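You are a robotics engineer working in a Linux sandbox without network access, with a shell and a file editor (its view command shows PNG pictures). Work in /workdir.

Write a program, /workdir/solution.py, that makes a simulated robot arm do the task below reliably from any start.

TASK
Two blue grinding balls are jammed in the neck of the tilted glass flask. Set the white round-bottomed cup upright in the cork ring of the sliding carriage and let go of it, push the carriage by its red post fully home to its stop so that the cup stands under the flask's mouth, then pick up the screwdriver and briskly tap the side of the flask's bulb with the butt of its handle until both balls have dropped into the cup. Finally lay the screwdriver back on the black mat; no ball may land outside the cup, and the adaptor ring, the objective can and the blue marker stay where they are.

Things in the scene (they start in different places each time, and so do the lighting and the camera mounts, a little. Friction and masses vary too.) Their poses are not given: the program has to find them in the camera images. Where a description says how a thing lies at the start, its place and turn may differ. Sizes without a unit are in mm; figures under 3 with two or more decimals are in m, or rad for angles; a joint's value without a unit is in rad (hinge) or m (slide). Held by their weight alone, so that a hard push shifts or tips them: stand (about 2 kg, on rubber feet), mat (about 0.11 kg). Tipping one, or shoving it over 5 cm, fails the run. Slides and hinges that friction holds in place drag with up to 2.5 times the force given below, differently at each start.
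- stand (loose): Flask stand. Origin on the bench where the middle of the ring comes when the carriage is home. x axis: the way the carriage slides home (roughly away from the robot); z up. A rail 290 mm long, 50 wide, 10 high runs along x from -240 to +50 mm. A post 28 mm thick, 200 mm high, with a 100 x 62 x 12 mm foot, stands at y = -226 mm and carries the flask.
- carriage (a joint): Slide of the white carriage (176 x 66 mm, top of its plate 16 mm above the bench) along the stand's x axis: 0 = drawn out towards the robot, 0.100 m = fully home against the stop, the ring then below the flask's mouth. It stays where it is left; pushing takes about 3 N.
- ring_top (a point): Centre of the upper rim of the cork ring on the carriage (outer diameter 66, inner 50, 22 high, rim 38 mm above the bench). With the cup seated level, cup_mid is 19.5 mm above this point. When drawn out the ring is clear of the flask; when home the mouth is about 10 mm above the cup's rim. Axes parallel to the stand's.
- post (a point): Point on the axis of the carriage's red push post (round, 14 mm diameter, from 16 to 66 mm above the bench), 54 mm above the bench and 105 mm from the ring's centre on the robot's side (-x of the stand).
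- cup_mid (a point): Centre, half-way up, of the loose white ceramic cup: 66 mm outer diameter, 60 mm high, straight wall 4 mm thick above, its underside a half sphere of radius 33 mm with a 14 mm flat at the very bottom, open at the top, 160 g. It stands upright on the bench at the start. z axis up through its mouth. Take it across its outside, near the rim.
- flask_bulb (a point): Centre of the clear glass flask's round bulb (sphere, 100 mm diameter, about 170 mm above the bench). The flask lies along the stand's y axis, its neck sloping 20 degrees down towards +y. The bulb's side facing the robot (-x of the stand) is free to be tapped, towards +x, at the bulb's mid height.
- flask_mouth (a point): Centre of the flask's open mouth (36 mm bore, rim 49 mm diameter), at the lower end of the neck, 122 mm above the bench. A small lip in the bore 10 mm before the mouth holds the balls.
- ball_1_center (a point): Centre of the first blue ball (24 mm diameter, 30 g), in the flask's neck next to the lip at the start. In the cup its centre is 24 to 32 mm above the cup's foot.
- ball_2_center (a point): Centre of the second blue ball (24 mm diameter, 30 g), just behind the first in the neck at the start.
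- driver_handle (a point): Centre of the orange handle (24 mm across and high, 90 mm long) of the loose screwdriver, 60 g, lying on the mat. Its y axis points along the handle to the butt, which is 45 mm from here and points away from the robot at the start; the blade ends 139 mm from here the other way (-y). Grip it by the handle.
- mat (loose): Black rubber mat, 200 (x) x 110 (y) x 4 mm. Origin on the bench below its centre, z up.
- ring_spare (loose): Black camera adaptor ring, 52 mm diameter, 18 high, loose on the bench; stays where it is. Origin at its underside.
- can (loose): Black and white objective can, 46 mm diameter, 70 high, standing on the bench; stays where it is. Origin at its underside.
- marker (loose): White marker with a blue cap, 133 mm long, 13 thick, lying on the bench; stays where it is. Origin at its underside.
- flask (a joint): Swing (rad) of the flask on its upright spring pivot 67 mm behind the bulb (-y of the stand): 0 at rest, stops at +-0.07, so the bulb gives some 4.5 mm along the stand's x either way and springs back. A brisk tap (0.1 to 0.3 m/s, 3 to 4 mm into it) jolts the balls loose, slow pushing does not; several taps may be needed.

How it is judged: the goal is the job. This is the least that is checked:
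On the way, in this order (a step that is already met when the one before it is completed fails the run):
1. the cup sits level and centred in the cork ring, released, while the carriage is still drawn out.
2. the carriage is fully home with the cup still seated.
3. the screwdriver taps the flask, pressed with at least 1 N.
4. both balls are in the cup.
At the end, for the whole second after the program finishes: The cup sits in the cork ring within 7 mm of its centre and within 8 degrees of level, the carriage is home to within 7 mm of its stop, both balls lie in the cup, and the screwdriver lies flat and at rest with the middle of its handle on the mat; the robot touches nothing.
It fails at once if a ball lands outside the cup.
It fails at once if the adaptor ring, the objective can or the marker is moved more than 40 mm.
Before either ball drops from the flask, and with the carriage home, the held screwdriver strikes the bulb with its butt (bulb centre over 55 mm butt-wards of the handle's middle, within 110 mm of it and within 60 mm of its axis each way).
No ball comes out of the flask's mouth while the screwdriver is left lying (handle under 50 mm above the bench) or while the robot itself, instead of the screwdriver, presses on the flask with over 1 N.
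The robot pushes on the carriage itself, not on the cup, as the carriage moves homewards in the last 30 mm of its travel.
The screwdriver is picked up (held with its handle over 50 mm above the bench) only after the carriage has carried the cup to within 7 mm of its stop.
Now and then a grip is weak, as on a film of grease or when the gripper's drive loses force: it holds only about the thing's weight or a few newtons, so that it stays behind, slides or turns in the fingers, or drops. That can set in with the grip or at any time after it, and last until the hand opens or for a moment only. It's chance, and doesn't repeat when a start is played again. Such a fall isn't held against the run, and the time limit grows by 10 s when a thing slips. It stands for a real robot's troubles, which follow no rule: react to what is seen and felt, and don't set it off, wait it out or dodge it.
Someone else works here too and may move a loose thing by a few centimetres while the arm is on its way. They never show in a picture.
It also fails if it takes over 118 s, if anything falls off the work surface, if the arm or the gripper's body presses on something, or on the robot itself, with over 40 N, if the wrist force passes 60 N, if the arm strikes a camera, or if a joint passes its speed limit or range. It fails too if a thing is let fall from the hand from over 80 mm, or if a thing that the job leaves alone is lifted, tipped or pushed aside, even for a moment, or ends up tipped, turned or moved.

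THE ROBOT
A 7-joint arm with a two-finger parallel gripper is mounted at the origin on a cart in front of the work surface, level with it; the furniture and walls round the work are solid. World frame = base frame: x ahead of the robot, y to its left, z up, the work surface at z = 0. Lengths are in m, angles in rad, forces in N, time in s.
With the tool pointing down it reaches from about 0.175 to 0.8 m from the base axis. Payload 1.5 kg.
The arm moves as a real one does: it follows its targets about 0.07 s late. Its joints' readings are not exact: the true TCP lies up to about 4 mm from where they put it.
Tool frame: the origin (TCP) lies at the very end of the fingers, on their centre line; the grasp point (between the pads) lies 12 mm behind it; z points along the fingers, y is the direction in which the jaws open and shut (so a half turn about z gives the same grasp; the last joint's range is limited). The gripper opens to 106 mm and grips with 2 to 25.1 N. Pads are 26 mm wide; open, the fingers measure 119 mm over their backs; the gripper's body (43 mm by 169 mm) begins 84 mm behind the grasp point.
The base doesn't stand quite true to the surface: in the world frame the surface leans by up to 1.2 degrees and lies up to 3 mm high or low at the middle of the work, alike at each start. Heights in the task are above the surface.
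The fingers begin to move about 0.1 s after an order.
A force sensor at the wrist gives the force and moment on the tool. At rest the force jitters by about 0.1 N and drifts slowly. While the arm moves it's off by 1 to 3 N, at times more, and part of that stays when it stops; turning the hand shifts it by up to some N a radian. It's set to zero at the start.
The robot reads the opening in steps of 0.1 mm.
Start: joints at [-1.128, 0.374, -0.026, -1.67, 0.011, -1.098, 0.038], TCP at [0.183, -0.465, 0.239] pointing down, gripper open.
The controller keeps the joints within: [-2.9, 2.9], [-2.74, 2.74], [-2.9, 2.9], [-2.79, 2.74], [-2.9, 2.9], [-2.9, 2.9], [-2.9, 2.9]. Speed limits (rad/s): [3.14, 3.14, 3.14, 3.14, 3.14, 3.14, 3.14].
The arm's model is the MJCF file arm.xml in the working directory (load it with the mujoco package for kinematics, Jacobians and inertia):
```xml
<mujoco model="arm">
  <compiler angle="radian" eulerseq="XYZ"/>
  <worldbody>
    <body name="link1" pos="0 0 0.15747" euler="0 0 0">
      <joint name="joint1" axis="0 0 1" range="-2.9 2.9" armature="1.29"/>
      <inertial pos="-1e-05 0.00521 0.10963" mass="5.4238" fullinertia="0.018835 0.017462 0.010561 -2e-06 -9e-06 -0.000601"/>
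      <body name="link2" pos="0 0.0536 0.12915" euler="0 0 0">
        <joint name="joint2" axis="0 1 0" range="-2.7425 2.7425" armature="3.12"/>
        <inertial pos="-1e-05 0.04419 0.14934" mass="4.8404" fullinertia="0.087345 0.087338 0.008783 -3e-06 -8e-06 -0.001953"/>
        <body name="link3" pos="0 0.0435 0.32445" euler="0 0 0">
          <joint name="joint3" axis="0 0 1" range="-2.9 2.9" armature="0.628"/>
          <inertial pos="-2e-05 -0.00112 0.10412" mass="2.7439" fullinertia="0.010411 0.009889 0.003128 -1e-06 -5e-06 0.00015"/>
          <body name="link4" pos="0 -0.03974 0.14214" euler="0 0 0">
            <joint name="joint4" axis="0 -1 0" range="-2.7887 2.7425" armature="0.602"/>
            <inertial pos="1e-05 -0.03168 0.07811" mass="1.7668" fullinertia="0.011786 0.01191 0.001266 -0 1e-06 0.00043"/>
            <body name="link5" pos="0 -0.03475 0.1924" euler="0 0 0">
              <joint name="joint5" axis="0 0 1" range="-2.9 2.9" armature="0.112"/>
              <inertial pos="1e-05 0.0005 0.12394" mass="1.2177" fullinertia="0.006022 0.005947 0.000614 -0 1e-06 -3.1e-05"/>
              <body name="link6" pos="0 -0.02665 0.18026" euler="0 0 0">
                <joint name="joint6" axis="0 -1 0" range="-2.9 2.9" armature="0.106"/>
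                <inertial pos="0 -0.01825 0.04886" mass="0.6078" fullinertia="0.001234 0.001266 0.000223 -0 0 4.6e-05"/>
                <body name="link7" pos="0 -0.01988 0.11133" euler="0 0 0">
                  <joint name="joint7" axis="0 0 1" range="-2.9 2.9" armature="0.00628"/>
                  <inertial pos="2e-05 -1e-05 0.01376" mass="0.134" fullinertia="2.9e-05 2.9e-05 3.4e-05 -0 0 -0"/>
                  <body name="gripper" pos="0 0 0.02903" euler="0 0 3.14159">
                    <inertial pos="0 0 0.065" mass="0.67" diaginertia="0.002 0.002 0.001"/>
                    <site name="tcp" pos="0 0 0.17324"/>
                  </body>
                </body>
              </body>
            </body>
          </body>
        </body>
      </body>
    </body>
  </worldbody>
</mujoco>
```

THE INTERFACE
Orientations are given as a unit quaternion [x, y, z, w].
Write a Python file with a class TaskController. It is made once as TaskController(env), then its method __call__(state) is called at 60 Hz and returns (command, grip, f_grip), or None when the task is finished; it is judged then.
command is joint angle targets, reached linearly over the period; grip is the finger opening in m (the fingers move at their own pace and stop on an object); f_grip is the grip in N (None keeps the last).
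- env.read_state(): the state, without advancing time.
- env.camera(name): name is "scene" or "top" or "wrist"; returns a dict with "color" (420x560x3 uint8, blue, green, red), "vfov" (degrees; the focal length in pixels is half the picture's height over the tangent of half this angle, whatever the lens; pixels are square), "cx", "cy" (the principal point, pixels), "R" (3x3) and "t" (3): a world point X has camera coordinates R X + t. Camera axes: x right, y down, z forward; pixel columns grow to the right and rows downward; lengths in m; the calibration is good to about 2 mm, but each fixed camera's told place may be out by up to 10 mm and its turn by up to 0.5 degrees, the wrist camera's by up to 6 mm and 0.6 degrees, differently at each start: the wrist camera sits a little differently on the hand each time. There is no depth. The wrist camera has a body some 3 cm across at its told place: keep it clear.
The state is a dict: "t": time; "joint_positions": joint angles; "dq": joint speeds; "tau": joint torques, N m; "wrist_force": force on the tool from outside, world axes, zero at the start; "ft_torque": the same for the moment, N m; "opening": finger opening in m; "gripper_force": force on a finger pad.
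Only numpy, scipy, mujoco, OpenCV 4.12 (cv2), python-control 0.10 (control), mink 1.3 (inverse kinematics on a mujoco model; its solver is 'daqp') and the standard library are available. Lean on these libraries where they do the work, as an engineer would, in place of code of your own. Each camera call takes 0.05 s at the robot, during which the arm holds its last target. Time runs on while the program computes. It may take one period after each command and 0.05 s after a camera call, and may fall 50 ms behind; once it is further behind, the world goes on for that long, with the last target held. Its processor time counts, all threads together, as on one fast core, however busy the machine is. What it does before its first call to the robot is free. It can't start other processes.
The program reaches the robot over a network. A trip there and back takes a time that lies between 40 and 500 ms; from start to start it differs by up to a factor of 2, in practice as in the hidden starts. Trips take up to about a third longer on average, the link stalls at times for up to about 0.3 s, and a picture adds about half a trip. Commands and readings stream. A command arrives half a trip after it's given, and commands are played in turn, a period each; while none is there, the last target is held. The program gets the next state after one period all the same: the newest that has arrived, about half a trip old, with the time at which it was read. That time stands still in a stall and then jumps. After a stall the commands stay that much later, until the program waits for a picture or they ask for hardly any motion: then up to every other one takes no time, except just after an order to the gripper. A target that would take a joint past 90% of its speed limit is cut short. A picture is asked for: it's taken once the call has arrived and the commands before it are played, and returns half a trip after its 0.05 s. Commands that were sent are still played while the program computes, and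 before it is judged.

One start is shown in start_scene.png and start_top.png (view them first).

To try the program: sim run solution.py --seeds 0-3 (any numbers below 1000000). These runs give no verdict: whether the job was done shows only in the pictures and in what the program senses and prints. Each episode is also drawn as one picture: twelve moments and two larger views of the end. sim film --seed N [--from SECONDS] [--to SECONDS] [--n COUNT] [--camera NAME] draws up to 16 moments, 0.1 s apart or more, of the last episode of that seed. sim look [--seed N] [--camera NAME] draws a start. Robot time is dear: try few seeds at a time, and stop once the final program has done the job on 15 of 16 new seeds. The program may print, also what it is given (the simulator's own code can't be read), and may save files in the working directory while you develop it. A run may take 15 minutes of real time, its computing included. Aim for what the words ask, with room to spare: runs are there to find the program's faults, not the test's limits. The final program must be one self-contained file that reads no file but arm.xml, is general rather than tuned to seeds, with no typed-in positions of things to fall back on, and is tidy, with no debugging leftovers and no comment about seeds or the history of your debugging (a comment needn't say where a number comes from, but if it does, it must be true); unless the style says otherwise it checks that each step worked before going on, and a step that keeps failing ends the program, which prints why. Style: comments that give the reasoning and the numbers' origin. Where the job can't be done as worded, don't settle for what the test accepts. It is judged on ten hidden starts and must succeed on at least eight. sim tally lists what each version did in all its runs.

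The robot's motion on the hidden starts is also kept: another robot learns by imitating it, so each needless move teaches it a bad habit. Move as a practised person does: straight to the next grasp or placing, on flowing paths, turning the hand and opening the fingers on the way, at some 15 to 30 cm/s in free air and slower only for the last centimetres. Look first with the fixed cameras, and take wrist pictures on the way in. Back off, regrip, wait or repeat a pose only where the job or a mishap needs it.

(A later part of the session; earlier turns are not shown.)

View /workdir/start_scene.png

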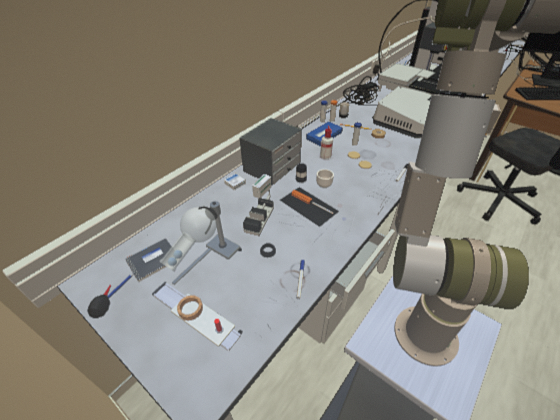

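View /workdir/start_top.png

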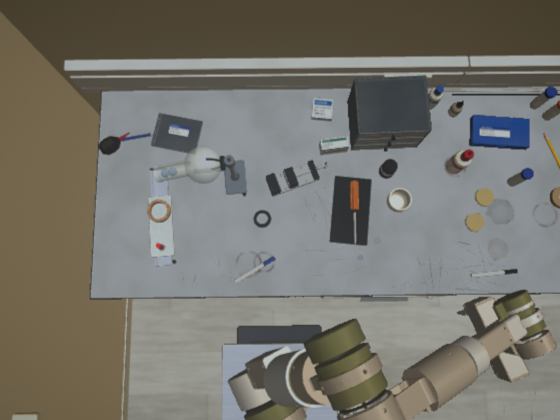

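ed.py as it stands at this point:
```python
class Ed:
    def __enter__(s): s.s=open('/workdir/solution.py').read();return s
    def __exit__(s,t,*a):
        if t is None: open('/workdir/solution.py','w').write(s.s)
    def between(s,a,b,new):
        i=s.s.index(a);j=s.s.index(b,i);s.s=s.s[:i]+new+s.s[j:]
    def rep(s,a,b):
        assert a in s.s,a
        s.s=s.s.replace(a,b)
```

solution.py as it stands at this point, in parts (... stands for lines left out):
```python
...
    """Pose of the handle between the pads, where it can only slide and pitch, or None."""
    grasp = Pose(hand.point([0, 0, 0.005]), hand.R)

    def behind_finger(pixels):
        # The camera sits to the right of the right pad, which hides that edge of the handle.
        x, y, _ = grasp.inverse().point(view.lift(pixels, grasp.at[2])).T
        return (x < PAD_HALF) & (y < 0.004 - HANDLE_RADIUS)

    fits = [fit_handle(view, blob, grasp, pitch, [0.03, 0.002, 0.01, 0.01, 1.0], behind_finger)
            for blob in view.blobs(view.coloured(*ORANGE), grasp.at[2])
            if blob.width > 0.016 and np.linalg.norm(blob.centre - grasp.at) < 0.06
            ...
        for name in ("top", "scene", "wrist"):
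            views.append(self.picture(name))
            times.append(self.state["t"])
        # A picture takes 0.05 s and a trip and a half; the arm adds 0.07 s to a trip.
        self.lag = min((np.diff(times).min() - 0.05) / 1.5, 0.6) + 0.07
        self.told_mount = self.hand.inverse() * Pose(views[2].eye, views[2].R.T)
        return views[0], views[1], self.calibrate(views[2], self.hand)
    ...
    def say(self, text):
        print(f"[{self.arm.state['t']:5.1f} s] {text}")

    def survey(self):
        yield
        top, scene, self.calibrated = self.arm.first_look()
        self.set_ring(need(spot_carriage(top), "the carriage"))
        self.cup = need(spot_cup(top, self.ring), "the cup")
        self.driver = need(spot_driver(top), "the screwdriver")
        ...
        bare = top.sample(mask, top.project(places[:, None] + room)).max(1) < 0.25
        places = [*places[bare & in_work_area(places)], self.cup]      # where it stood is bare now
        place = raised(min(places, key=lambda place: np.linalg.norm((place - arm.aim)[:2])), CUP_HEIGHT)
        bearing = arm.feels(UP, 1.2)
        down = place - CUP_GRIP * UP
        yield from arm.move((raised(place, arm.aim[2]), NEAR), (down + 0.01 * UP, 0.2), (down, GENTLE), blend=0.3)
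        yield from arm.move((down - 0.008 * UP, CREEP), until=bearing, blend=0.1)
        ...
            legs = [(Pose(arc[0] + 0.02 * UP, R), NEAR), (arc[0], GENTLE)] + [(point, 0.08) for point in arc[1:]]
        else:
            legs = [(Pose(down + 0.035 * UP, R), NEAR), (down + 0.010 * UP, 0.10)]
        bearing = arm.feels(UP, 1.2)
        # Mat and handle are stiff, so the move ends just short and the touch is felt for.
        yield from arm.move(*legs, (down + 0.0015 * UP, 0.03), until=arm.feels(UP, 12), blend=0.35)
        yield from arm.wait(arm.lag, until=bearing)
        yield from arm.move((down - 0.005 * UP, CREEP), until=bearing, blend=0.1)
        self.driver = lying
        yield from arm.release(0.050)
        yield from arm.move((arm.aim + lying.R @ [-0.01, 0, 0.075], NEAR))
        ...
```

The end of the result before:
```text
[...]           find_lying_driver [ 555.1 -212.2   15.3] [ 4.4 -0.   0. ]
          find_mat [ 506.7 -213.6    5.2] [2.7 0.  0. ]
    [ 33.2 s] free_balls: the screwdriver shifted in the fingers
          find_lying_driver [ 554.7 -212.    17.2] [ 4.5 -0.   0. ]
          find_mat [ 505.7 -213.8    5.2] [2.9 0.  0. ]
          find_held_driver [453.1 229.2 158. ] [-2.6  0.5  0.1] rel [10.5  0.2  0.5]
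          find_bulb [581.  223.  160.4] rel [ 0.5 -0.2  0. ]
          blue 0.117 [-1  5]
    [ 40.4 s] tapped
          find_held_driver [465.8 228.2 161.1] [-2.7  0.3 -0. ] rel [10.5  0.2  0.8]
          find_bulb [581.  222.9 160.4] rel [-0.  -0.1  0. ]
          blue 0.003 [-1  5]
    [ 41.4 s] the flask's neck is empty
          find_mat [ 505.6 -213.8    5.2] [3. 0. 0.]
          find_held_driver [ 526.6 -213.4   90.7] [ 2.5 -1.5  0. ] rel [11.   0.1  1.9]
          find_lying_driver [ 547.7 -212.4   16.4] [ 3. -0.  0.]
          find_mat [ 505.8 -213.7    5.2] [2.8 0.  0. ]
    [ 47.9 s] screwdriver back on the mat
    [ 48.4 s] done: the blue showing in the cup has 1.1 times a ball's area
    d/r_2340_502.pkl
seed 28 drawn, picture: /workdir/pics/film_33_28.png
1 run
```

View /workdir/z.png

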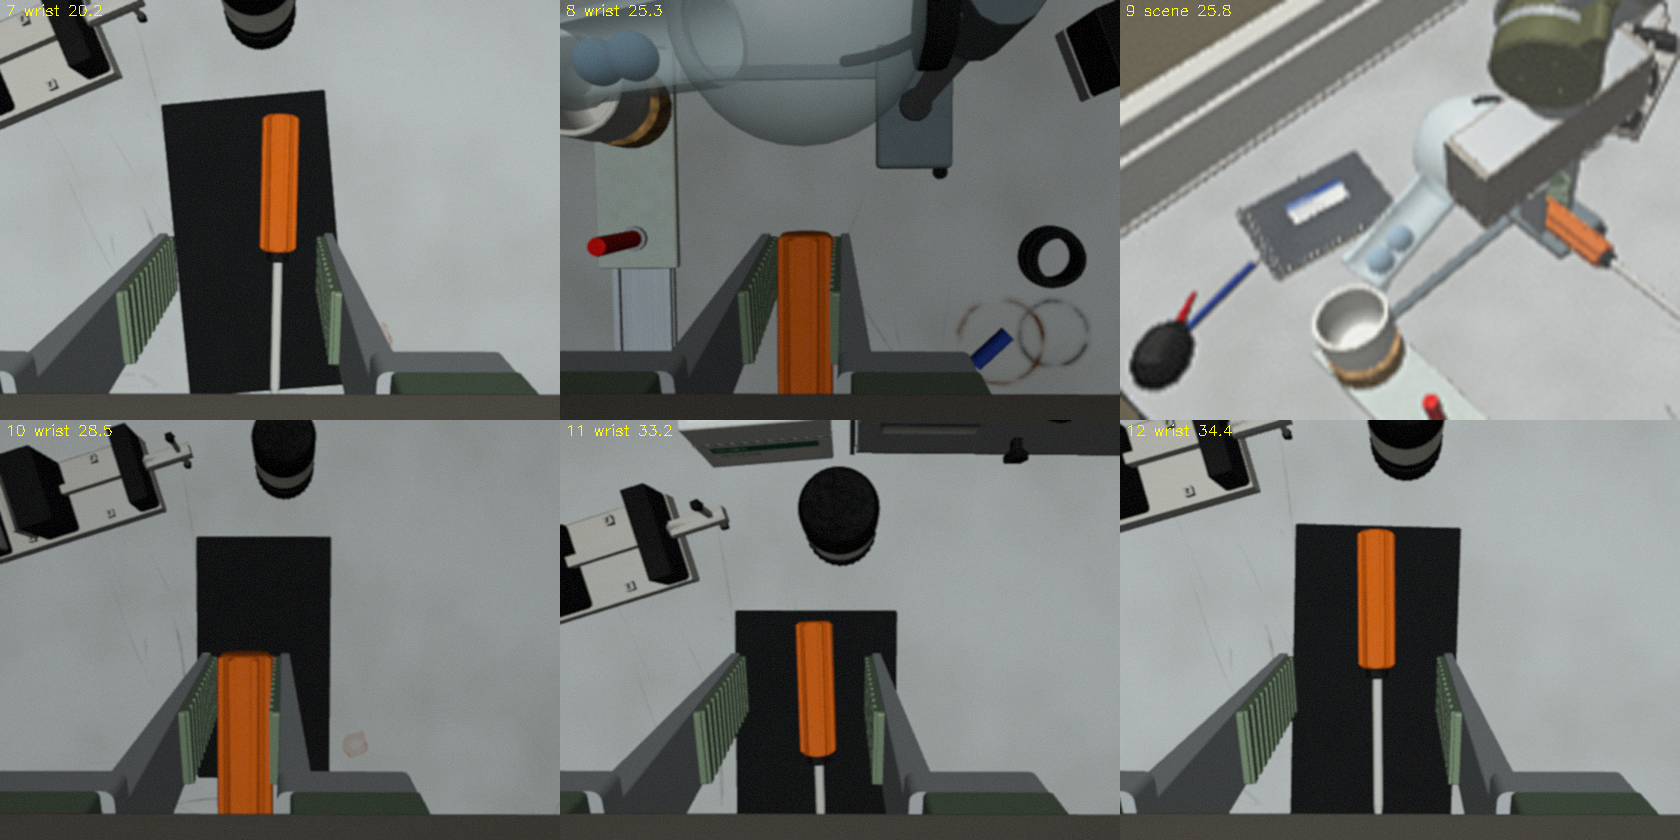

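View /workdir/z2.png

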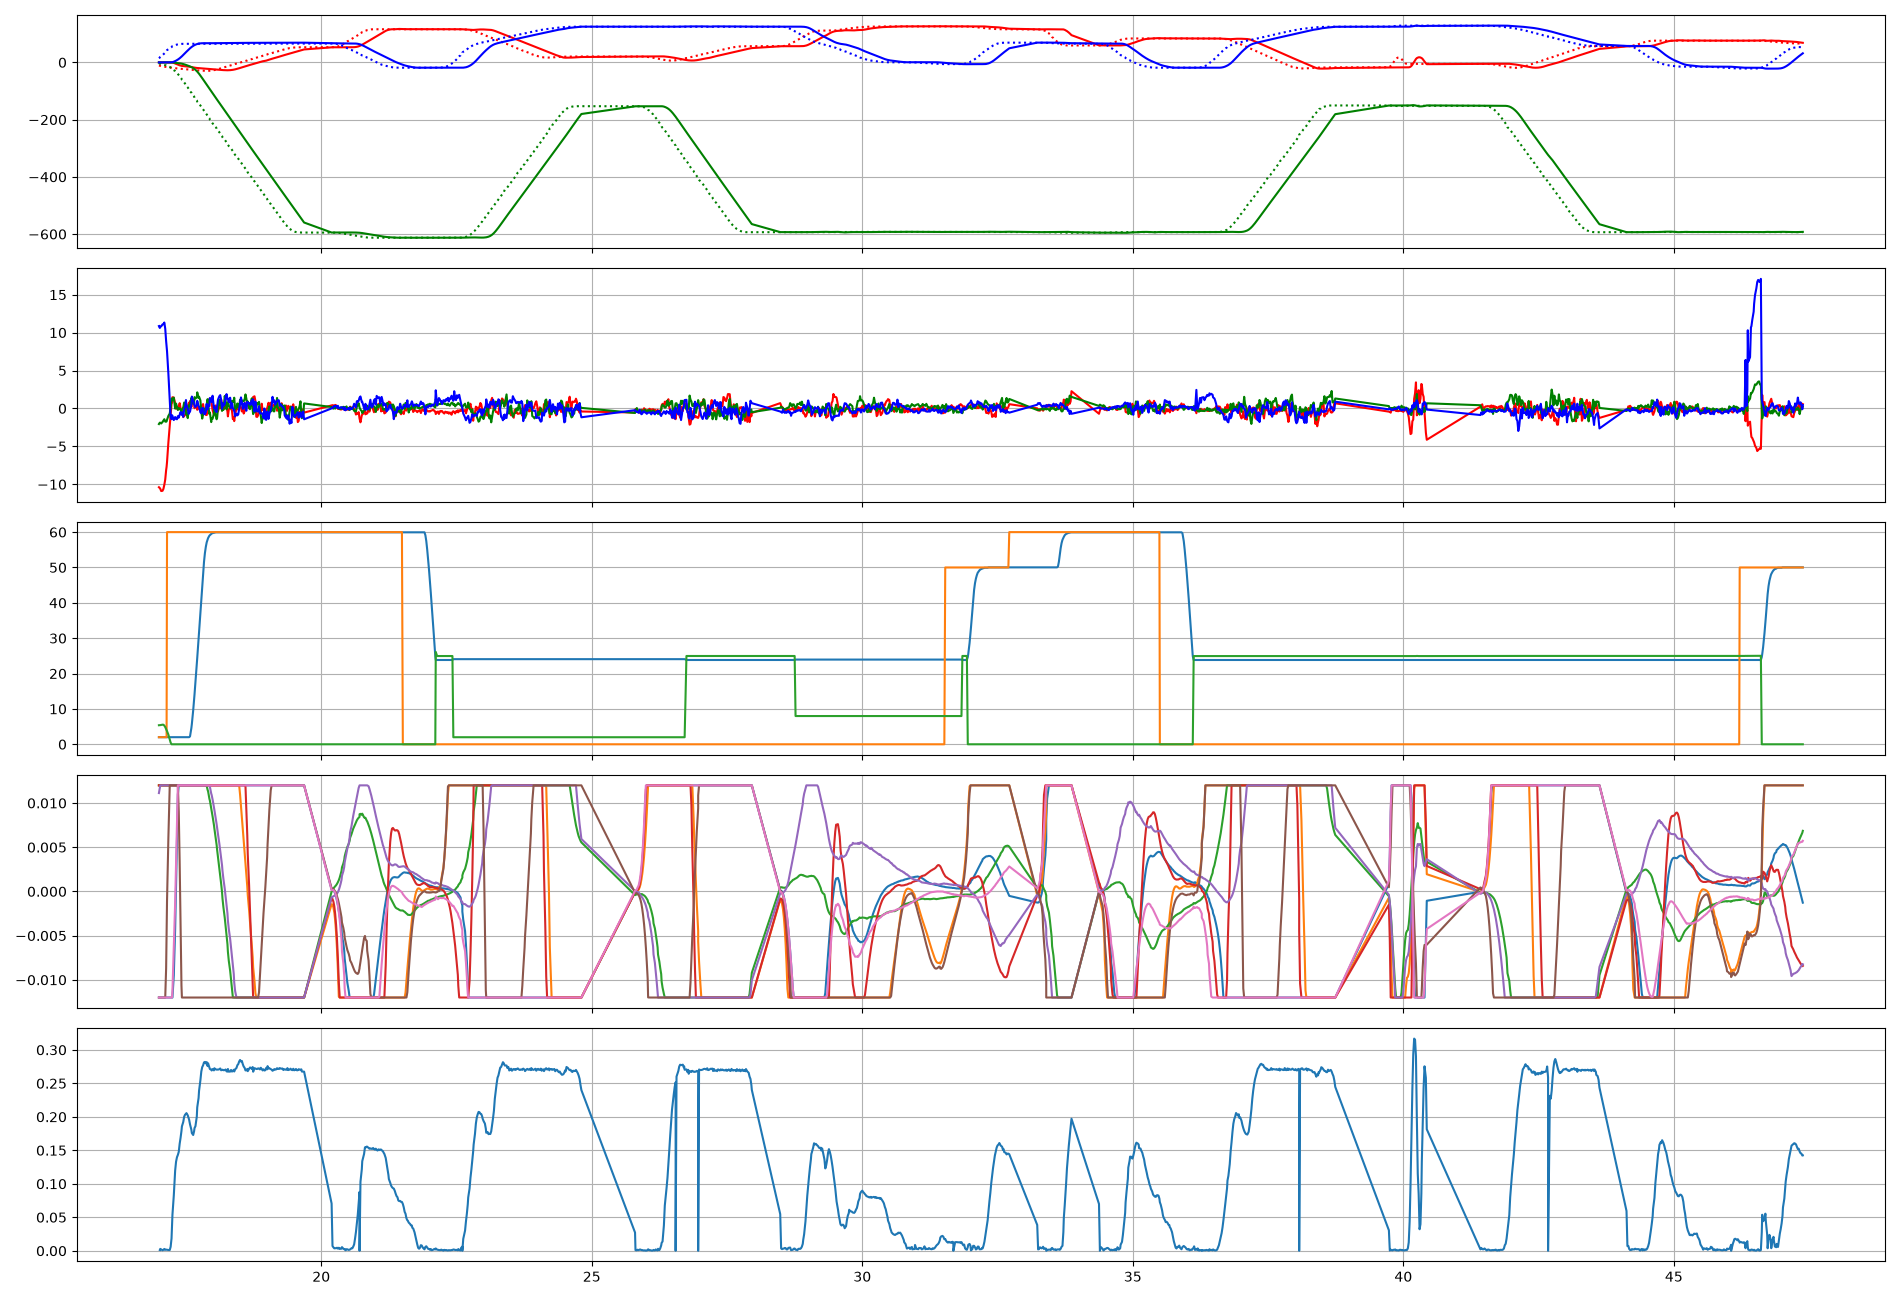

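```bash
cd /workdir; python - <<'E'
from ed import Ed
with Ed() as e:
    e.between("        bearing = arm.feels(UP, 1.2)\n        # Mat and handle","        self.driver = lying",'''        # Mat and handle are so stiff that feeling for the touch over the slow link pressed
        # with a measured 20 N. Letting go a millimetre up is gentler.
        yield from arm.move(*legs, (down + 0.001 * UP, 0.03), until=arm.feels(UP, 12), blend=0.35)
''')
    e.rep("    def behind_finger(pixels):\n        # The camera sits to the right of the right pad, which hides that edge of the handle.\n","    def hidden(pixels):\n        # The camera sits to the right of the right pad, which hides that edge of the\n        # handle, and the gripper's body may cover the picture's lowest 35 rows.\n")
    e.rep("return (x < PAD_HALF) & (y < 0.004 - HANDLE_RADIUS)","return (x < PAD_HALF) & (y < 0.004 - HANDLE_RADIUS) | (pixels[:, 1] > len(view.grey) - 35)")
    e.rep("1.0], behind_finger)","1.0], hidden)")
    e.rep("# A picture takes 0.05 s and a trip and a half; the arm adds 0.07 s to a trip.","# A picture takes 0.05 s and a trip and a half; the arm adds 0.07 s to a trip.\n        # The shorter of two timings is the less likely to include a stall.")
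    e.rep("    def survey(self):\n        yield\n",'''    def survey(self):
        """Find everything roughly before the arm moves into the fixed cameras' view."""
        yield       # like every step, a generator
''')
E
sed -n '1,75p;/^# -* arm/,$p' solution.py; awk 'length>120' solution.py; python -m pyflakes solution.py; wc -l solution.py
```

```text
"""Tap two jammed grinding balls out of a flask into a cup.

The job runs in five checked steps: seat the cup, push the carriage home, pick
up the screwdriver, tap the bulb, lay the screwdriver back.

The fixed cameras are only good to a centimetre or two (10 mm and 0.5 degrees
at 1.5 m), so they say where to go and whether the balls have dropped. All fine
work comes from the wrist camera. Wherever two things must meet (cup and ring,
butt and bulb) both are measured in one picture, so that the errors of camera
and joints cancel.

Units are m, rad, N and s. Sizes are from the task unless marked as measured.
"""
from collections import deque
from dataclasses import dataclass

import cv2
import mink
import mujoco
import numpy as np
from scipy.ndimage import convolve1d, map_coordinates
from scipy.optimize import least_squares
from scipy.spatial import ConvexHull
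from scipy.spatial.transform import Rotation

DT = 1 / 60
UP = np.array([0.0, 0.0, 1.0])
# The part of the bench within the arm's reach, where things are searched for.
WORK_LO, WORK_HI = np.array([0.28, -0.60]), np.array([0.76, 0.55])

CUP_RADIUS, CUP_BORE, CUP_HEIGHT = 0.033, 0.029, 0.060
CUP_WALL = 0.02775      # rim to centre of the round bottom: 60 - sqrt(33^2 - 7^2) mm
CUP_RIM = 0.0306        # mean radius of the rim, which shows 16 facets with corners at 31 mm
RING_RADIUS, RING_BORE = 0.0328, 0.0253     # measured; 33 and 25 mm nominally
RING_HEIGHT, RING_TOP = 0.022, 0.038
SEATED_RIM = 0.0495     # cup's rim above the ring's: 19.5 mm + half the cup
POST_RADIUS, POST_TOP, POST_LENGTH, POST_BEHIND = 0.007, 0.066, 0.050, 0.105
TRAVEL = 0.100
FOOT_BEHIND, FOOT_ASIDE = 0.236, 0.038      # measured: outer edges of the rail's near foot, from home
BULB_RADIUS, BULB_HEIGHT = 0.050, 0.170
MOUTH_RADIUS, MOUTH_HEIGHT = 0.0245, 0.122
BULB_ASIDE = 0.152      # measured, to the right of the rail; only a first guess
BALL_RADIUS = 0.012
HANDLE_RADIUS, HANDLE_HALF, BLADE_END = 0.012, 0.045, 0.139
COLLAR = 0.0057         # measured: this much of the handle, next to the blade, is black
BUTT_FACE = 0.0095      # measured radius of the flat inside the butt's bevel
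MAT_LENGTH, MAT_WIDTH, MAT_THICK = 0.200, 0.110, 0.004
OPEN, PAD_HALF = 0.106, 0.013

# Hue range and least saturation. Measured hues: post 2, handle 24, cork 29 degrees.
RED, ORANGE, CORK = (-15, 12, 0.45), (10, 38, 0.58), (12, 48, 0.33)

FAST, NEAR, GENTLE, CREEP = 0.27, 0.15, 0.05, 0.012     # speeds, from free air to feeling for a touch
TURN_RATE = 1.2
GRIP_FORCE = 25.0       # all there is: nothing here is crushed by it
CUP_GRIP = 0.022        # fingertips below the rim, still on the straight wall
CARRY_HEIGHT = 0.125    # of the TCP; the cup's foot then clears the 70 mm can and the post
# The fingertips in the handle's frame: towards the blade, which is nearer the centre
# of mass and leaves the butt well out, and past the axis but clear of the mat.
HANDLE_GRIP = np.array([-0.010, 0.0, -0.006])
# Leaning the hand back this much keeps the camera from sticking out beyond the
# butt, and so away from the flask and from tall things behind the mat.
LEAN = np.radians(12)
# Depth and speed lie well inside the task's ranges. The flask's spring measured
# 0.9 N/mm, so a tap presses with about 3 N and stays short of the hard stop.
TAP_GAP, TAP_DEPTH, TAP_SPEED = 0.020, 0.0035, 0.17
ATTEMPTS = 4


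def turn(yaw, pitch=0.0, roll=0.0):
    """Rotation matrix of a thing headed along yaw, nose down by pitch."""
    return Rotation.from_euler("ZYX", [yaw, pitch, roll]).as_matrix()


def heading(vector):
# ------------------------------------------------------------------------ arm

class Mishap(Exception):
    """A step did not work; it may be tried again."""


class Dropped(Mishap):
    """The held thing left the fingers while they were at the given place."""

    def __init__(self, what, place):
        super().__init__(f"the {what} slipped out of the fingers")
        self.place = place


class Arm:
    """Moves and senses the hand. The motions are generators that yield once a period.

    The hand's frame has its origin at the TCP, x towards the camera's side and z
    back up the fingers, so that it is the world's when the hand points down.
    """
    TOOL = np.diag([1.0, -1.0, -1.0])       # the tool frame's axes in the hand's

    def __init__(self, env):
        self.env = env
        self.model = mujoco.MjModel.from_xml_path("arm.xml")
        self.data = mujoco.MjData(self.model)
        self.joints = mink.Configuration(self.model)
        self.reach = mink.FrameTask("tcp", "site", position_cost=1.0, orientation_cost=0.5)
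        # The spare degree of freedom keeps the elbow up: joints 3 and 5 near zero.
        self.posture = mink.PostureTask(self.model, np.array([0, 0, 3e-3, 0, 3e-3, 0, 0]), gain=0.02)
        self.posture.set_target(np.zeros(7))
        self.limits = [mink.ConfigurationLimit(self.model, min_distance_from_limits=0.05)]
        self.opening, self.grip_force = OPEN, GRIP_FORCE
        self.held = None                    # (name, width) while something is carried
        self.pending = None                 # (opening, place, distance), see open_after
        self.recent = deque(maxlen=4)
        self.sense(env.read_state())
        self.joints.update(self.state["joint_positions"])
        self.start = self.hand
        self.target = self.numbers(self.start)
        self.last_step = np.zeros(6)
        self.lag = 0.0                      # from giving a command to reading its effect
        self.mount_error = Pose(np.zeros(3), np.eye(3))
        self.told_mount = None

    # Sensing

    def sense(self, state):
        self.state = state
        self.recent.append(state["wrist_force"])
        self.force = np.mean(self.recent, axis=0)
        self.data.qpos[:] = state["joint_positions"]
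        mujoco.mj_kinematics(self.model, self.data)
        tcp = self.data.site("tcp")
        self.hand = Pose(tcp.xpos.copy(), tcp.xmat.reshape(3, 3) @ self.TOOL)

    def picture(self, name):
        view = View(self.env.camera(name))
        self.recent.clear()
        self.sense(self.env.read_state())
        return view

    def first_look(self):
        """Take the fixed cameras' pictures, time the link and calibrate the wrist camera."""
        views, times = [], []
        for name in ("top", "scene", "wrist"):
            views.append(self.picture(name))
            times.append(self.state["t"])
        # A picture takes 0.05 s and a trip and a half; the arm adds 0.07 s to a trip.
        # The shorter of two timings is the less likely to include a stall.
        self.lag = min((np.diff(times).min() - 0.05) / 1.5, 0.6) + 0.07
        self.told_mount = self.hand.inverse() * Pose(views[2].eye, views[2].R.T)
        return views[0], views[1], self.calibrate(views[2], self.hand)

    def calibrate(self, view, hand):
        """Move the camera on the hand so that the open fingers show where they are."""
        seen = find_fingers(view, hand)
        if seen is not None:
            self.mount_error = self.told_mount.inverse() * seen.inverse() * Pose(view.eye, view.R.T)
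        return seen is not None

    def wrist_picture(self):
        """A calibrated wrist picture and the hand's pose at its instant."""
        view = self.picture("wrist")
        told = Pose(view.eye, view.R.T)
        camera = told * self.mount_error
        view.eye, view.R = camera.at, camera.R.T
        return view, told * self.told_mount.inverse()

    def feels(self, direction, force):
        """A test for being pushed along direction with force more than now."""
        before = self.force
        return lambda: (self.force - before) @ direction > force

    # Moving

    @staticmethod
    def numbers(pose):
        return np.r_[pose.at, Rotation.from_matrix(pose.R).as_euler("ZYX")]

    @property
    def aim(self):
        """Where the TCP is being sent."""
        return self.target[:3].copy()

    def step(self, target):
        """Command place, yaw, pitch and roll for one period."""
        self.last_step, self.target = target - self.target, target
        if self.pending and np.linalg.norm(self.aim - self.pending[1]) >= self.pending[2]:
            self.opening, self.pending = self.pending[0], None
        tool = mink.SO3.from_matrix(turn(*target[3:]) @ self.TOOL)
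        self.reach.set_target(mink.SE3.from_rotation_and_translation(tool, target[:3]))
        for _ in range(2):
            speed = mink.solve_ik(self.joints, [self.reach, self.posture], DT, "daqp",
                                  damping=1e-6, limits=self.limits)
            # Twice 1.2 rad/s stays well inside the joints' 3.14.
            self.joints.integrate_inplace(speed / max(1, np.abs(speed).max() / 1.2), DT)
        yield

    def follow(self, targets, until=None):
        """Play targets; return whether until() cut them short. Raises Dropped."""
        for target in targets:
            # The fingers close in when what they held is gone.
            if self.held and self.state["opening"] < self.held[1] - 0.010:
                dropped = Dropped(self.held[0], self.hand.at)
                self.held = None
                yield from self.brake(1.5)
                raise dropped
            if until and until():
                yield from self.brake(3.0)
                return True
            yield from self.step(target)
        return False

    def brake(self, deceleration):
        step = self.last_step
        periods = int(np.linalg.norm(step[:3]) / DT / deceleration / DT) + 1
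        for share in np.linspace(1, 0, periods + 1)[1:]:
            yield from self.step(self.target + share * step)

    def move(self, *legs, until=None, blend=0.45):
        """Flow through legs of (goal, speed). A goal is a Pose, or a point to pass while turning.

        The straight legs are smoothed with a bell of blend seconds. That ramps
        the speed and rounds a right angle by about 12 mm at full speed.
        """
        points, times = [self.aim], [0.0]
        angles, angle_times = [self.target[3:]], [0.0]
        for goal, speed in legs:
            point = goal.at if isinstance(goal, Pose) else goal
            time = times[-1] + max(np.linalg.norm(point - points[-1]) / speed, 1e-3)
            if isinstance(goal, Pose):
                angles.append(self.numbers(goal)[3:])
                time = max(time, angle_times[-1] + np.abs(angles[-1] - angles[-2]).max() / TURN_RATE)
                angle_times.append(time)
            points.append(point)
            times.append(time)
        half = round(blend / DT / 2)
        clock = np.arange(-half, np.ceil(times[-1] / DT) + half) * DT
        path = np.column_stack([np.interp(clock, times, column) for column in np.transpose(points)]
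                               + [np.interp(clock, angle_times, column) for column in np.transpose(angles)])
        bell = np.hanning(2 * half + 1)
        return (yield from self.follow(convolve1d(path, bell / bell.sum(), axis=0, mode="nearest")[2:], until))

    def wait(self, seconds, until=None):
        """Hold still for a time on the robot's clock, which a stalled link does not advance."""
        end = self.state["t"] + seconds
        while self.state["t"] < end and not (until and until()):
            yield from self.follow([self.target])

    def open_after(self, opening, distance):
        """Set the fingers on the way, once the hand has gone distance from here."""
        self.pending = (opening, self.aim, distance)

    def grip(self, name, width):
        """Close on a thing of known width, and go on as soon as it is felt."""
        self.opening, self.grip_force = max(width - 0.025, 0), GRIP_FORCE
        yield from self.wait(self.lag + 0.7, until=lambda: self.state["gripper_force"] > GRIP_FORCE / 2
                             and self.state["opening"] < width + 0.004)
        if abs(self.state["opening"] - width) > 0.005:
            raise Mishap(f"the fingers closed to {1000 * self.state['opening']:.0f} mm, not on the {name}")
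        self.held = (name, width)

    def release(self, opening):
        """Open the fingers: they start after 0.1 s and then cover a measured 0.2 m/s."""
        travel = abs(opening - self.state["opening"])
        self.held, self.opening, self.grip_force = None, opening, GRIP_FORCE
        yield from self.follow([self.target] * round((0.1 + travel / 0.2) / DT))


# ------------------------------------------------------------------------ job

def raised(point, z):
    return np.r_[point[:2], z]


def need(found, what):
    if found is None:
        raise Mishap(f"cannot see {what}")
    return found


class Job:
    """The task's steps and what is known of the scene."""

    def __init__(self, arm):
        self.arm = arm
        self.clutter = []       # per fixed camera: its first view and the mask of what is not bench
        self.calibrated = False
        self.cup = None         # rim centre; None when it must be looked for again
        self.driver = None      # handle pose; likewise
        self.ring = None        # ring's rim, with the stand's axes
        self.home = None        # the same with the carriage at its stop
        self.bulb = None        # the bulb's centre, with the stand's axes
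        self.mat = None
        self.in_hand = None     # the held handle's pose in the hand's frame
        self.balls = None

    def run(self):
        for step in (self.survey, self.seat_cup, self.push_home, self.free_balls, self.put_driver_back):
            for _ in range(ATTEMPTS):
                try:
                    yield from step()
                    break
                except Mishap as mishap:
                    self.say(f"{step.__name__}: {mishap}")
            else:
                self.say(f"giving up: {step.__name__} failed {ATTEMPTS} times")
                return
        self.report()

    def say(self, text):
        print(f"[{self.arm.state['t']:5.1f} s] {text}")

    def survey(self):
        """Find everything roughly before the arm moves into the fixed cameras' view."""
        yield       # like every step, a generator
        top, scene, self.calibrated = self.arm.first_look()
        self.set_ring(need(spot_carriage(top), "the carriage"))
        self.cup = need(spot_cup(top, self.ring), "the cup")
        self.driver = need(spot_driver(top), "the screwdriver")
        self.mat = need(spot_mat(top), "the mat")
        self.clutter = [(view, cv2.GaussianBlur((np.abs(view.bgr - 1).max(-1) > 0.3).astype(np.float32),
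                                                (0, 0), 2.5)) for view in (top, scene)]

    # Getting about

    def set_ring(self, ring, to_go=0.9 * TRAVEL):
        """Place the stand by its ring. Until measured, the carriage is taken as nearly drawn out."""
        self.ring, self.home = ring, Pose(ring.point([to_go, 0, 0]), ring.R)
        self.bulb = Pose(self.home.point([0, -BULB_ASIDE, BULB_HEIGHT - RING_TOP]), ring.R)

    def round_flask(self, start, end):
        """A leg that swings wide of the flask and its post, if the straight way passes too near."""
< truncated lines 330-462 >
...ways tilt shows as a shifted rim.
        ahead, aside, above = self.ring.R.T @ (cup.at - self.cup)
        tilt = np.degrees(np.hypot(cup.pitch, aside / CUP_WALL))
        if tilt > 5.5 or abs(ahead) > 0.006 or abs(above) > 0.005:
            raise Mishap(f"the cup is not seated (tilt {tilt:.0f} degrees)")
        self.say(f"cup seated, about {tilt:.0f} degrees from level")

    def set_cup_aside(self):
        """Put the cup on the nearest bare bench: dropped at speed, it would roll over."""
        arm = self.arm
        top, mask = self.clutter[0]
        places = raised(arm.aim, 0) + level_grid(np.eye(3), 0.15, 0.15, 0.01, 0.01)
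        room = np.vstack([circle(radius, 16) for radius in (0.015, 0.035, 0.055)])
        bare = top.sample(mask, top.project(places[:, None] + room)).max(1) < 0.25
        places = [*places[bare & in_work_area(places)], self.cup]      # where it stood is bare now
        place = raised(min(places, key=lambda place: np.linalg.norm((place - arm.aim)[:2])), CUP_HEIGHT)
        bearing = arm.feels(UP, 1.2)
        down = place - CUP_GRIP * UP
        yield from arm.move((raised(place, arm.aim[2]), NEAR), (down + 0.01 * UP, 0.2), (down, GENTLE), blend=0.3)
        yield from arm.move((down - 0.008 * UP, CREEP), until=bearing, blend=0.1)
        yield from arm.release(OPEN)
        self.cup = place

    # The carriage

    def push_home(self):
        arm = self.arm
        # The TCP from the ring while pushing; the post nests a measured 2 mm between the fingers' edges.
        touching = -POST_BEHIND - POST_RADIUS - PAD_HALF + 0.002
        over_post = POST_TOP - RING_TOP + 0.025
        hover = Pose(self.ring.point([touching - 0.018, 0, over_post]), self.ring.R)
        arm.open_after(0.002, CUP_RADIUS + PAD_HALF + 0.01)     # shut once clear of the cup
        yield from arm.move((arm.aim + self.ring.R @ [-0.025, 0, hover.at[2] - arm.aim[2]], NEAR),
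                            (hover, 0.22))
        view, _ = arm.wrist_picture()
        expected = self.ring.point([-POST_BEHIND, 0, POST_TOP - RING_TOP])
        post = need(find_post(view, expected), "the red post")
        # Ring and post give the rail's direction, unless the stand has been moved in between.
        R = turn(heading(self.ring.at - post)) if np.linalg.norm(post - expected) < 0.007 else self.ring.R
        ring = Pose(raised(post + R @ [POST_BEHIND, 0, 0], self.ring.at[2]), R)
        to_go, doubt = travel_left(view, ring), 0.004
        if to_go is None:
            to_go, doubt = ring.inverse().point(self.home.at)[0], 0.02
        self.set_ring(ring, to_go)

        # The pads cling to the post. Sloping the push down by more than the bench
        # leans presses the stand on to its feet; lifted, it slid at a measured 8 N.
        def pushed(distance):
            return ring.point([touching + distance, 0, 0.006 - 0.05 * distance])

        forward = R[:, 0]
        if (yield from arm.move((pushed(-0.014), NEAR), (pushed(0.004), GENTLE),
                                (pushed(to_go - doubt - 0.008), 0.11), (pushed(to_go - doubt), 0.04),
                                (pushed(to_go + doubt + 0.012), CREEP),
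                                until=self.stop_test(forward, pushed(to_go - doubt - 0.002)), blend=0.3)):
            short = (pushed(to_go) - arm.hand.at) @ forward
        else:
            short = -np.inf
        reached = Pose(ring.point([ring.inverse().point(arm.hand.at)[0] - touching, 0, 0]), R)
        self.ring = reached
        if abs(short) > doubt + 0.002:
            raise Mishap("the carriage's stop was not felt where it should be")
        self.set_ring(reached, 0)
        self.say(f"carriage home after {1000 * (to_go - short):.0f} mm")

    def stop_test(self, forward, earliest):
        """A test for the carriage's stop: past earliest, the hand stands still while the force climbs."""
        arm = self.arm
        blocked, landed = arm.feels(-forward, 14), arm.feels(UP, 20)    # the drag is 7.5 N at most
        history = deque(maxlen=8)

        def stopped():
            if not history or arm.state["t"] > history[-1][0]:
                history.append((arm.state["t"], arm.hand.at @ forward, arm.state["gripper_force"]))
            # The pad's own force reading is used because it is far quieter than the wrist's.
            time, advance, rise = np.subtract(history[-1], history[0])
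            stalled = advance < 0.25 * CREEP * time and rise > 0.5
            return (stalled and (arm.hand.at - earliest) @ forward > 0) or blocked() or landed()

        return stopped

    # The screwdriver

    def pick_driver(self):
        arm = self.arm
        near, self.driver = self.driver, None
        if near is None:
            near = yield from self.search(spot_driver, "the screwdriver")
        first = []
        if np.linalg.norm(arm.aim - self.home.point([-POST_BEHIND, 0, 0])) < 0.04:
            # Still at the post: come off it before rising, lest the pads drag it.
            first = [(arm.aim + self.home.R @ [-0.016, 0, 0.002], 0.1),
                     (arm.aim + self.home.R @ [-0.025, -0.02, 0.065], 0.2)]
        opening = 0.060
        lean = self.lean_for(near)
        # High enough to pass over the can, and short enough to see the whole handle past the fingers.
        hover = Pose(near.point([-0.035, 0, 0.08]), turn(near.yaw, -lean))
        yield from self.go_above(hover, *first, opening=opening)
        view, _ = arm.wrist_picture()
        self.driver = need(find_lying_driver(view, near.at[2]), "the screwdriver under the hand")
        self.mat = find_mat(view, self.mat) or self.mat
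        if self.on_mat(self.driver):
            self.mat.at[2] = self.driver.at[2] - HANDLE_RADIUS
        grasp = self.driver_grasp(self.driver, self.lean_for(self.driver))
        yield from self.reach_down(grasp, 0.035)
        yield from arm.grip("screwdriver", 2 * HANDLE_RADIUS)
        self.in_hand = grasp.inverse() * self.driver

    @staticmethod
    def driver_grasp(driver, lean):
        # Leaning further dips the pads' corner, so the hand stays that much higher.
        return Pose(driver.point(HANDLE_GRIP) + PAD_HALF * (np.sin(lean) - np.sin(LEAN)) * UP,
                    turn(driver.yaw, -lean))

    def lean_for(self, driver):
        """The usual lean, or more for a screwdriver that has fallen close to the flask."""
        return next((lean for lean in (LEAN, 2 * LEAN)
                     if not self.meets_flask(self.driver_grasp(driver, lean))), 3 * LEAN)

    def on_mat(self, driver):
        inside = np.array([MAT_LENGTH, MAT_WIDTH]) / 2 - HANDLE_RADIUS
        return np.all(np.abs(self.mat.inverse().point(driver.at)[:2]) < inside)

    def note_drop(self, dropped):
        self.driver = Pose(raised(dropped.place, HANDLE_RADIUS), turn(self.arm.hand.yaw))

    def free_balls(self):
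        try:
            if not self.arm.held:
                yield from self.pick_driver()
            yield from self.tap_until_empty()
        except Dropped as dropped:
            self.note_drop(dropped)
            if not (self.balls and self.balls.gone(self.arm.picture("scene"), self.bulb)):
                raise

    def levelling(self, yaw):
        """The hand's turn that holds the screwdriver about level, pointing along yaw."""
        return turn(yaw, -LEAN * np.clip(round(self.in_hand.pitch / LEAN), 1, 3))

    def facing_bulb(self, bulb, gap):
        """The hand's pose that puts the butt gap short of the bulb, at its mid height."""
        R = self.levelling(self.home.yaw)
        handle = Pose(np.zeros(3), R) * self.in_hand
        # A tilted butt meets the glass at 50 mm along its axis from the centre, near enough.
        touching = bulb - handle.point([HANDLE_HALF + BULB_RADIUS, 0, 0])
        touching[2] = bulb[2] - handle.point([HANDLE_HALF, 0, 0])[2]
        return Pose(touching - gap * self.home.R[:, 0], R)

    def tap_until_empty(self):
        arm = self.arm
        ready = self.facing_bulb(self.bulb.at, TAP_GAP + 0.012)
        # The last stretch runs along the stand, in front of its tall post.
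        side = np.clip(self.bulb.inverse().point(arm.aim)[1], -0.12, 0.05)
        yield from arm.move((raised(arm.aim, max(arm.aim[2], 0.09)), 0.2),
                            (ready.at + self.home.R @ [0, side, -0.01], FAST), (ready, FAST), blend=0.55)
        for taps in range(7):
            view, hand = arm.wrist_picture()
            scene = arm.picture("scene")
            yield from arm.wait(DT / 2)     # notices a drop during the pictures
            handle = find_held_driver(view, hand)
            if handle:
                self.in_hand = hand.inverse() * handle
            bulb = find_bulb(view, self.bulb)
            if bulb is not None:
                self.bulb = Pose(bulb, self.home.R)
            if self.balls and self.balls.gone(scene, self.bulb):
                self.say("the flask's neck is empty")
                return
            butt = self.in_hand.point([HANDLE_HALF, 0, 0])
            if not handle or abs(handle.pitch) > 0.35 or butt[0] < PAD_HALF + 0.02 or taps == 6:
                break
            need(bulb, "the bulb")
            if not self.balls:
                watch = BallWatch(scene, self.bulb)
                self.balls = need(watch if watch.found else None, "the balls in the neck")
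            # Should three taps not do, the glass may be further off than it looks.
            yield from self.tap(bulb, TAP_DEPTH + 0.0005 * max(taps - 2, 0))
        yield from self.lay_driver()
        raise Mishap("the taps do nothing" if taps == 6 else "the screwdriver shifted in the fingers")

    def tap(self, bulb, depth):
        """One stroke from here into the bulb and back to TAP_GAP short of it."""
        arm = self.arm
        forward = self.home.R[:, 0]
        rest = self.facing_bulb(bulb, TAP_GAP)
        ahead, *off_line = self.home.R.T @ (rest.at - arm.aim)
        if not -0.006 < ahead < 0.022 or np.hypot(*off_line) > 0.008 or abs(rest.pitch - arm.target[4]) > 0.06:
            yield from arm.move((rest, NEAR), blend=0.3)
        start, end = arm.target, arm.numbers(rest)
        # The butt's outline comes out short: in a slow press it touched 1 mm sooner than seen.
        deepest = end + np.r_[(TAP_GAP + depth - 0.001) * forward, 0, 0, 0]
        # Half a cosine wave each way, timed to pass the glass at TAP_SPEED.
        stroke = []
        for a, b in ((start, deepest), (deepest, end)):
            length = np.linalg.norm((b - a)[:3])
            periods = round(np.pi * np.sqrt(depth * (length - depth)) / TAP_SPEED / DT)
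            stroke += [a + (b - a) * np.sin(np.pi / 2 * i / periods) ** 2 for i in range(1, periods + 1)]
        yield from arm.follow(stroke)
        # A ball that left while the flask swung from another tap could miss the cup.
        yield from arm.wait(0.35)
        self.say("tapped")

    def lay_driver(self):
        """Lay the held screwdriver along the middle of the mat, let go and check how it lies."""
        arm = self.arm
        middle = [(BLADE_END - HANDLE_HALF) / 2 - 0.005, 0, HANDLE_RADIUS]
        tip = [-BLADE_END, 0, 0]
        R = self.levelling(self.mat.yaw)
        hanging = max(0, -(R @ self.in_hand.point(tip))[2])
        hover = Pose(self.mat.point(np.add(middle, [-0.03, 0, 0.07 + hanging])), R)
        legs = []
        if np.linalg.norm(arm.aim - self.bulb.at) < 0.16:
            legs = [(raised(arm.aim + self.home.R @ [-0.012, -0.12, 0], max(arm.aim[2] - 0.01, hover.at[2])), FAST)]
        elif arm.aim[2] < hover.at[2] - 0.02:
            legs = [(raised(arm.aim, hover.at[2]), 0.2)]
        yield from arm.move(*legs, (hover, FAST), blend=0.55)
        view, hand = arm.wrist_picture()
        self.mat = find_mat(view, self.mat) or self.mat
        handle = find_held_driver(view, hand)
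        if handle:
            self.in_hand = hand.inverse() * handle

        R = self.levelling(self.mat.yaw)
        lying = Pose(self.mat.point(middle), self.mat.R)
        droop = -(Pose(np.zeros(3), R) * self.in_hand).pitch
        grip = self.in_hand.inverse().at
        down = lying.point(grip)
        down[2] = max(down[2], self.mat.at[2] + 0.003)
        if droop > 0.2:
            # The blade hangs: stand its tip on the mat and swing the handle down about
            # the tip, gripping lightly so that it turns between the pads.
            arm.grip_force = 8.0
            arc = [lying.point(tip) + turn(lying.yaw, -angle) @ (grip - tip) - 0.008 * angle / droop * UP
                   for angle in np.linspace(droop, 0, 6)[:-1]]
            legs = [(Pose(arc[0] + 0.02 * UP, R), NEAR), (arc[0], GENTLE)] + [(point, 0.08) for point in arc[1:]]
        else:
            legs = [(Pose(down + 0.035 * UP, R), NEAR), (down + 0.010 * UP, 0.10)]
        # Mat and handle are so stiff that feeling for the touch over the slow link pressed
        # with a measured 20 N. Letting go a millimetre up is gentler.
        yield from arm.move(*legs, (down + 0.001 * UP, 0.03), until=arm.feels(UP, 12), blend=0.35)
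        self.driver = lying
        yield from arm.release(0.050)
        yield from arm.move((arm.aim + lying.R @ [-0.01, 0, 0.075], NEAR))
        view, _ = arm.wrist_picture()
        self.driver = find_lying_driver(view, lying.at[2])
        self.mat = find_mat(view, self.mat) or self.mat
        if not self.on_mat(need(self.driver, "the screwdriver on the mat")):
            raise Mishap("the screwdriver is off the mat")

    def put_driver_back(self):
        try:
            if not self.arm.held:
                yield from self.pick_driver()
            yield from self.lay_driver()
        except Dropped as dropped:
            self.note_drop(dropped)
            raise
        self.say("screwdriver back on the mat")

    def report(self):
        """Say what the top camera, now that the arm is out of its way, sees in the cup."""
        top = self.arm.picture("top")
        centre, step = self.home.point([0, 0, SEATED_RIM / 2]), 0.002
        blue = top.plan(BallWatch.blueness(top), centre[:2] - 0.045, centre[:2] + 0.045, centre[2], step)
        balls = np.sum(blue > np.median(blue) + 0.15) * step ** 2 / (np.pi * BALL_RADIUS ** 2)
        # Rim and mouth hide some of the pair, which measured 1.1 to 1.7 times a ball's area.
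        self.say(f"{'done' if balls > 1 else 'finished, but both balls may not be in the cup'}: "
                 f"the blue showing in the cup has {balls:.1f} times a ball's area")


class TaskController:
    def __init__(self, env):
        cv2.setNumThreads(1)    # all threads' time counts, so more would gain nothing
        self.arm = Arm(env)
        self.job = Job(self.arm).run()

    def __call__(self, state):
        self.arm.sense(state)
        try:
            next(self.job)
        except StopIteration:
            return None
        return self.arm.joints.q, self.arm.opening, self.arm.grip_force
1248 solution.py
```

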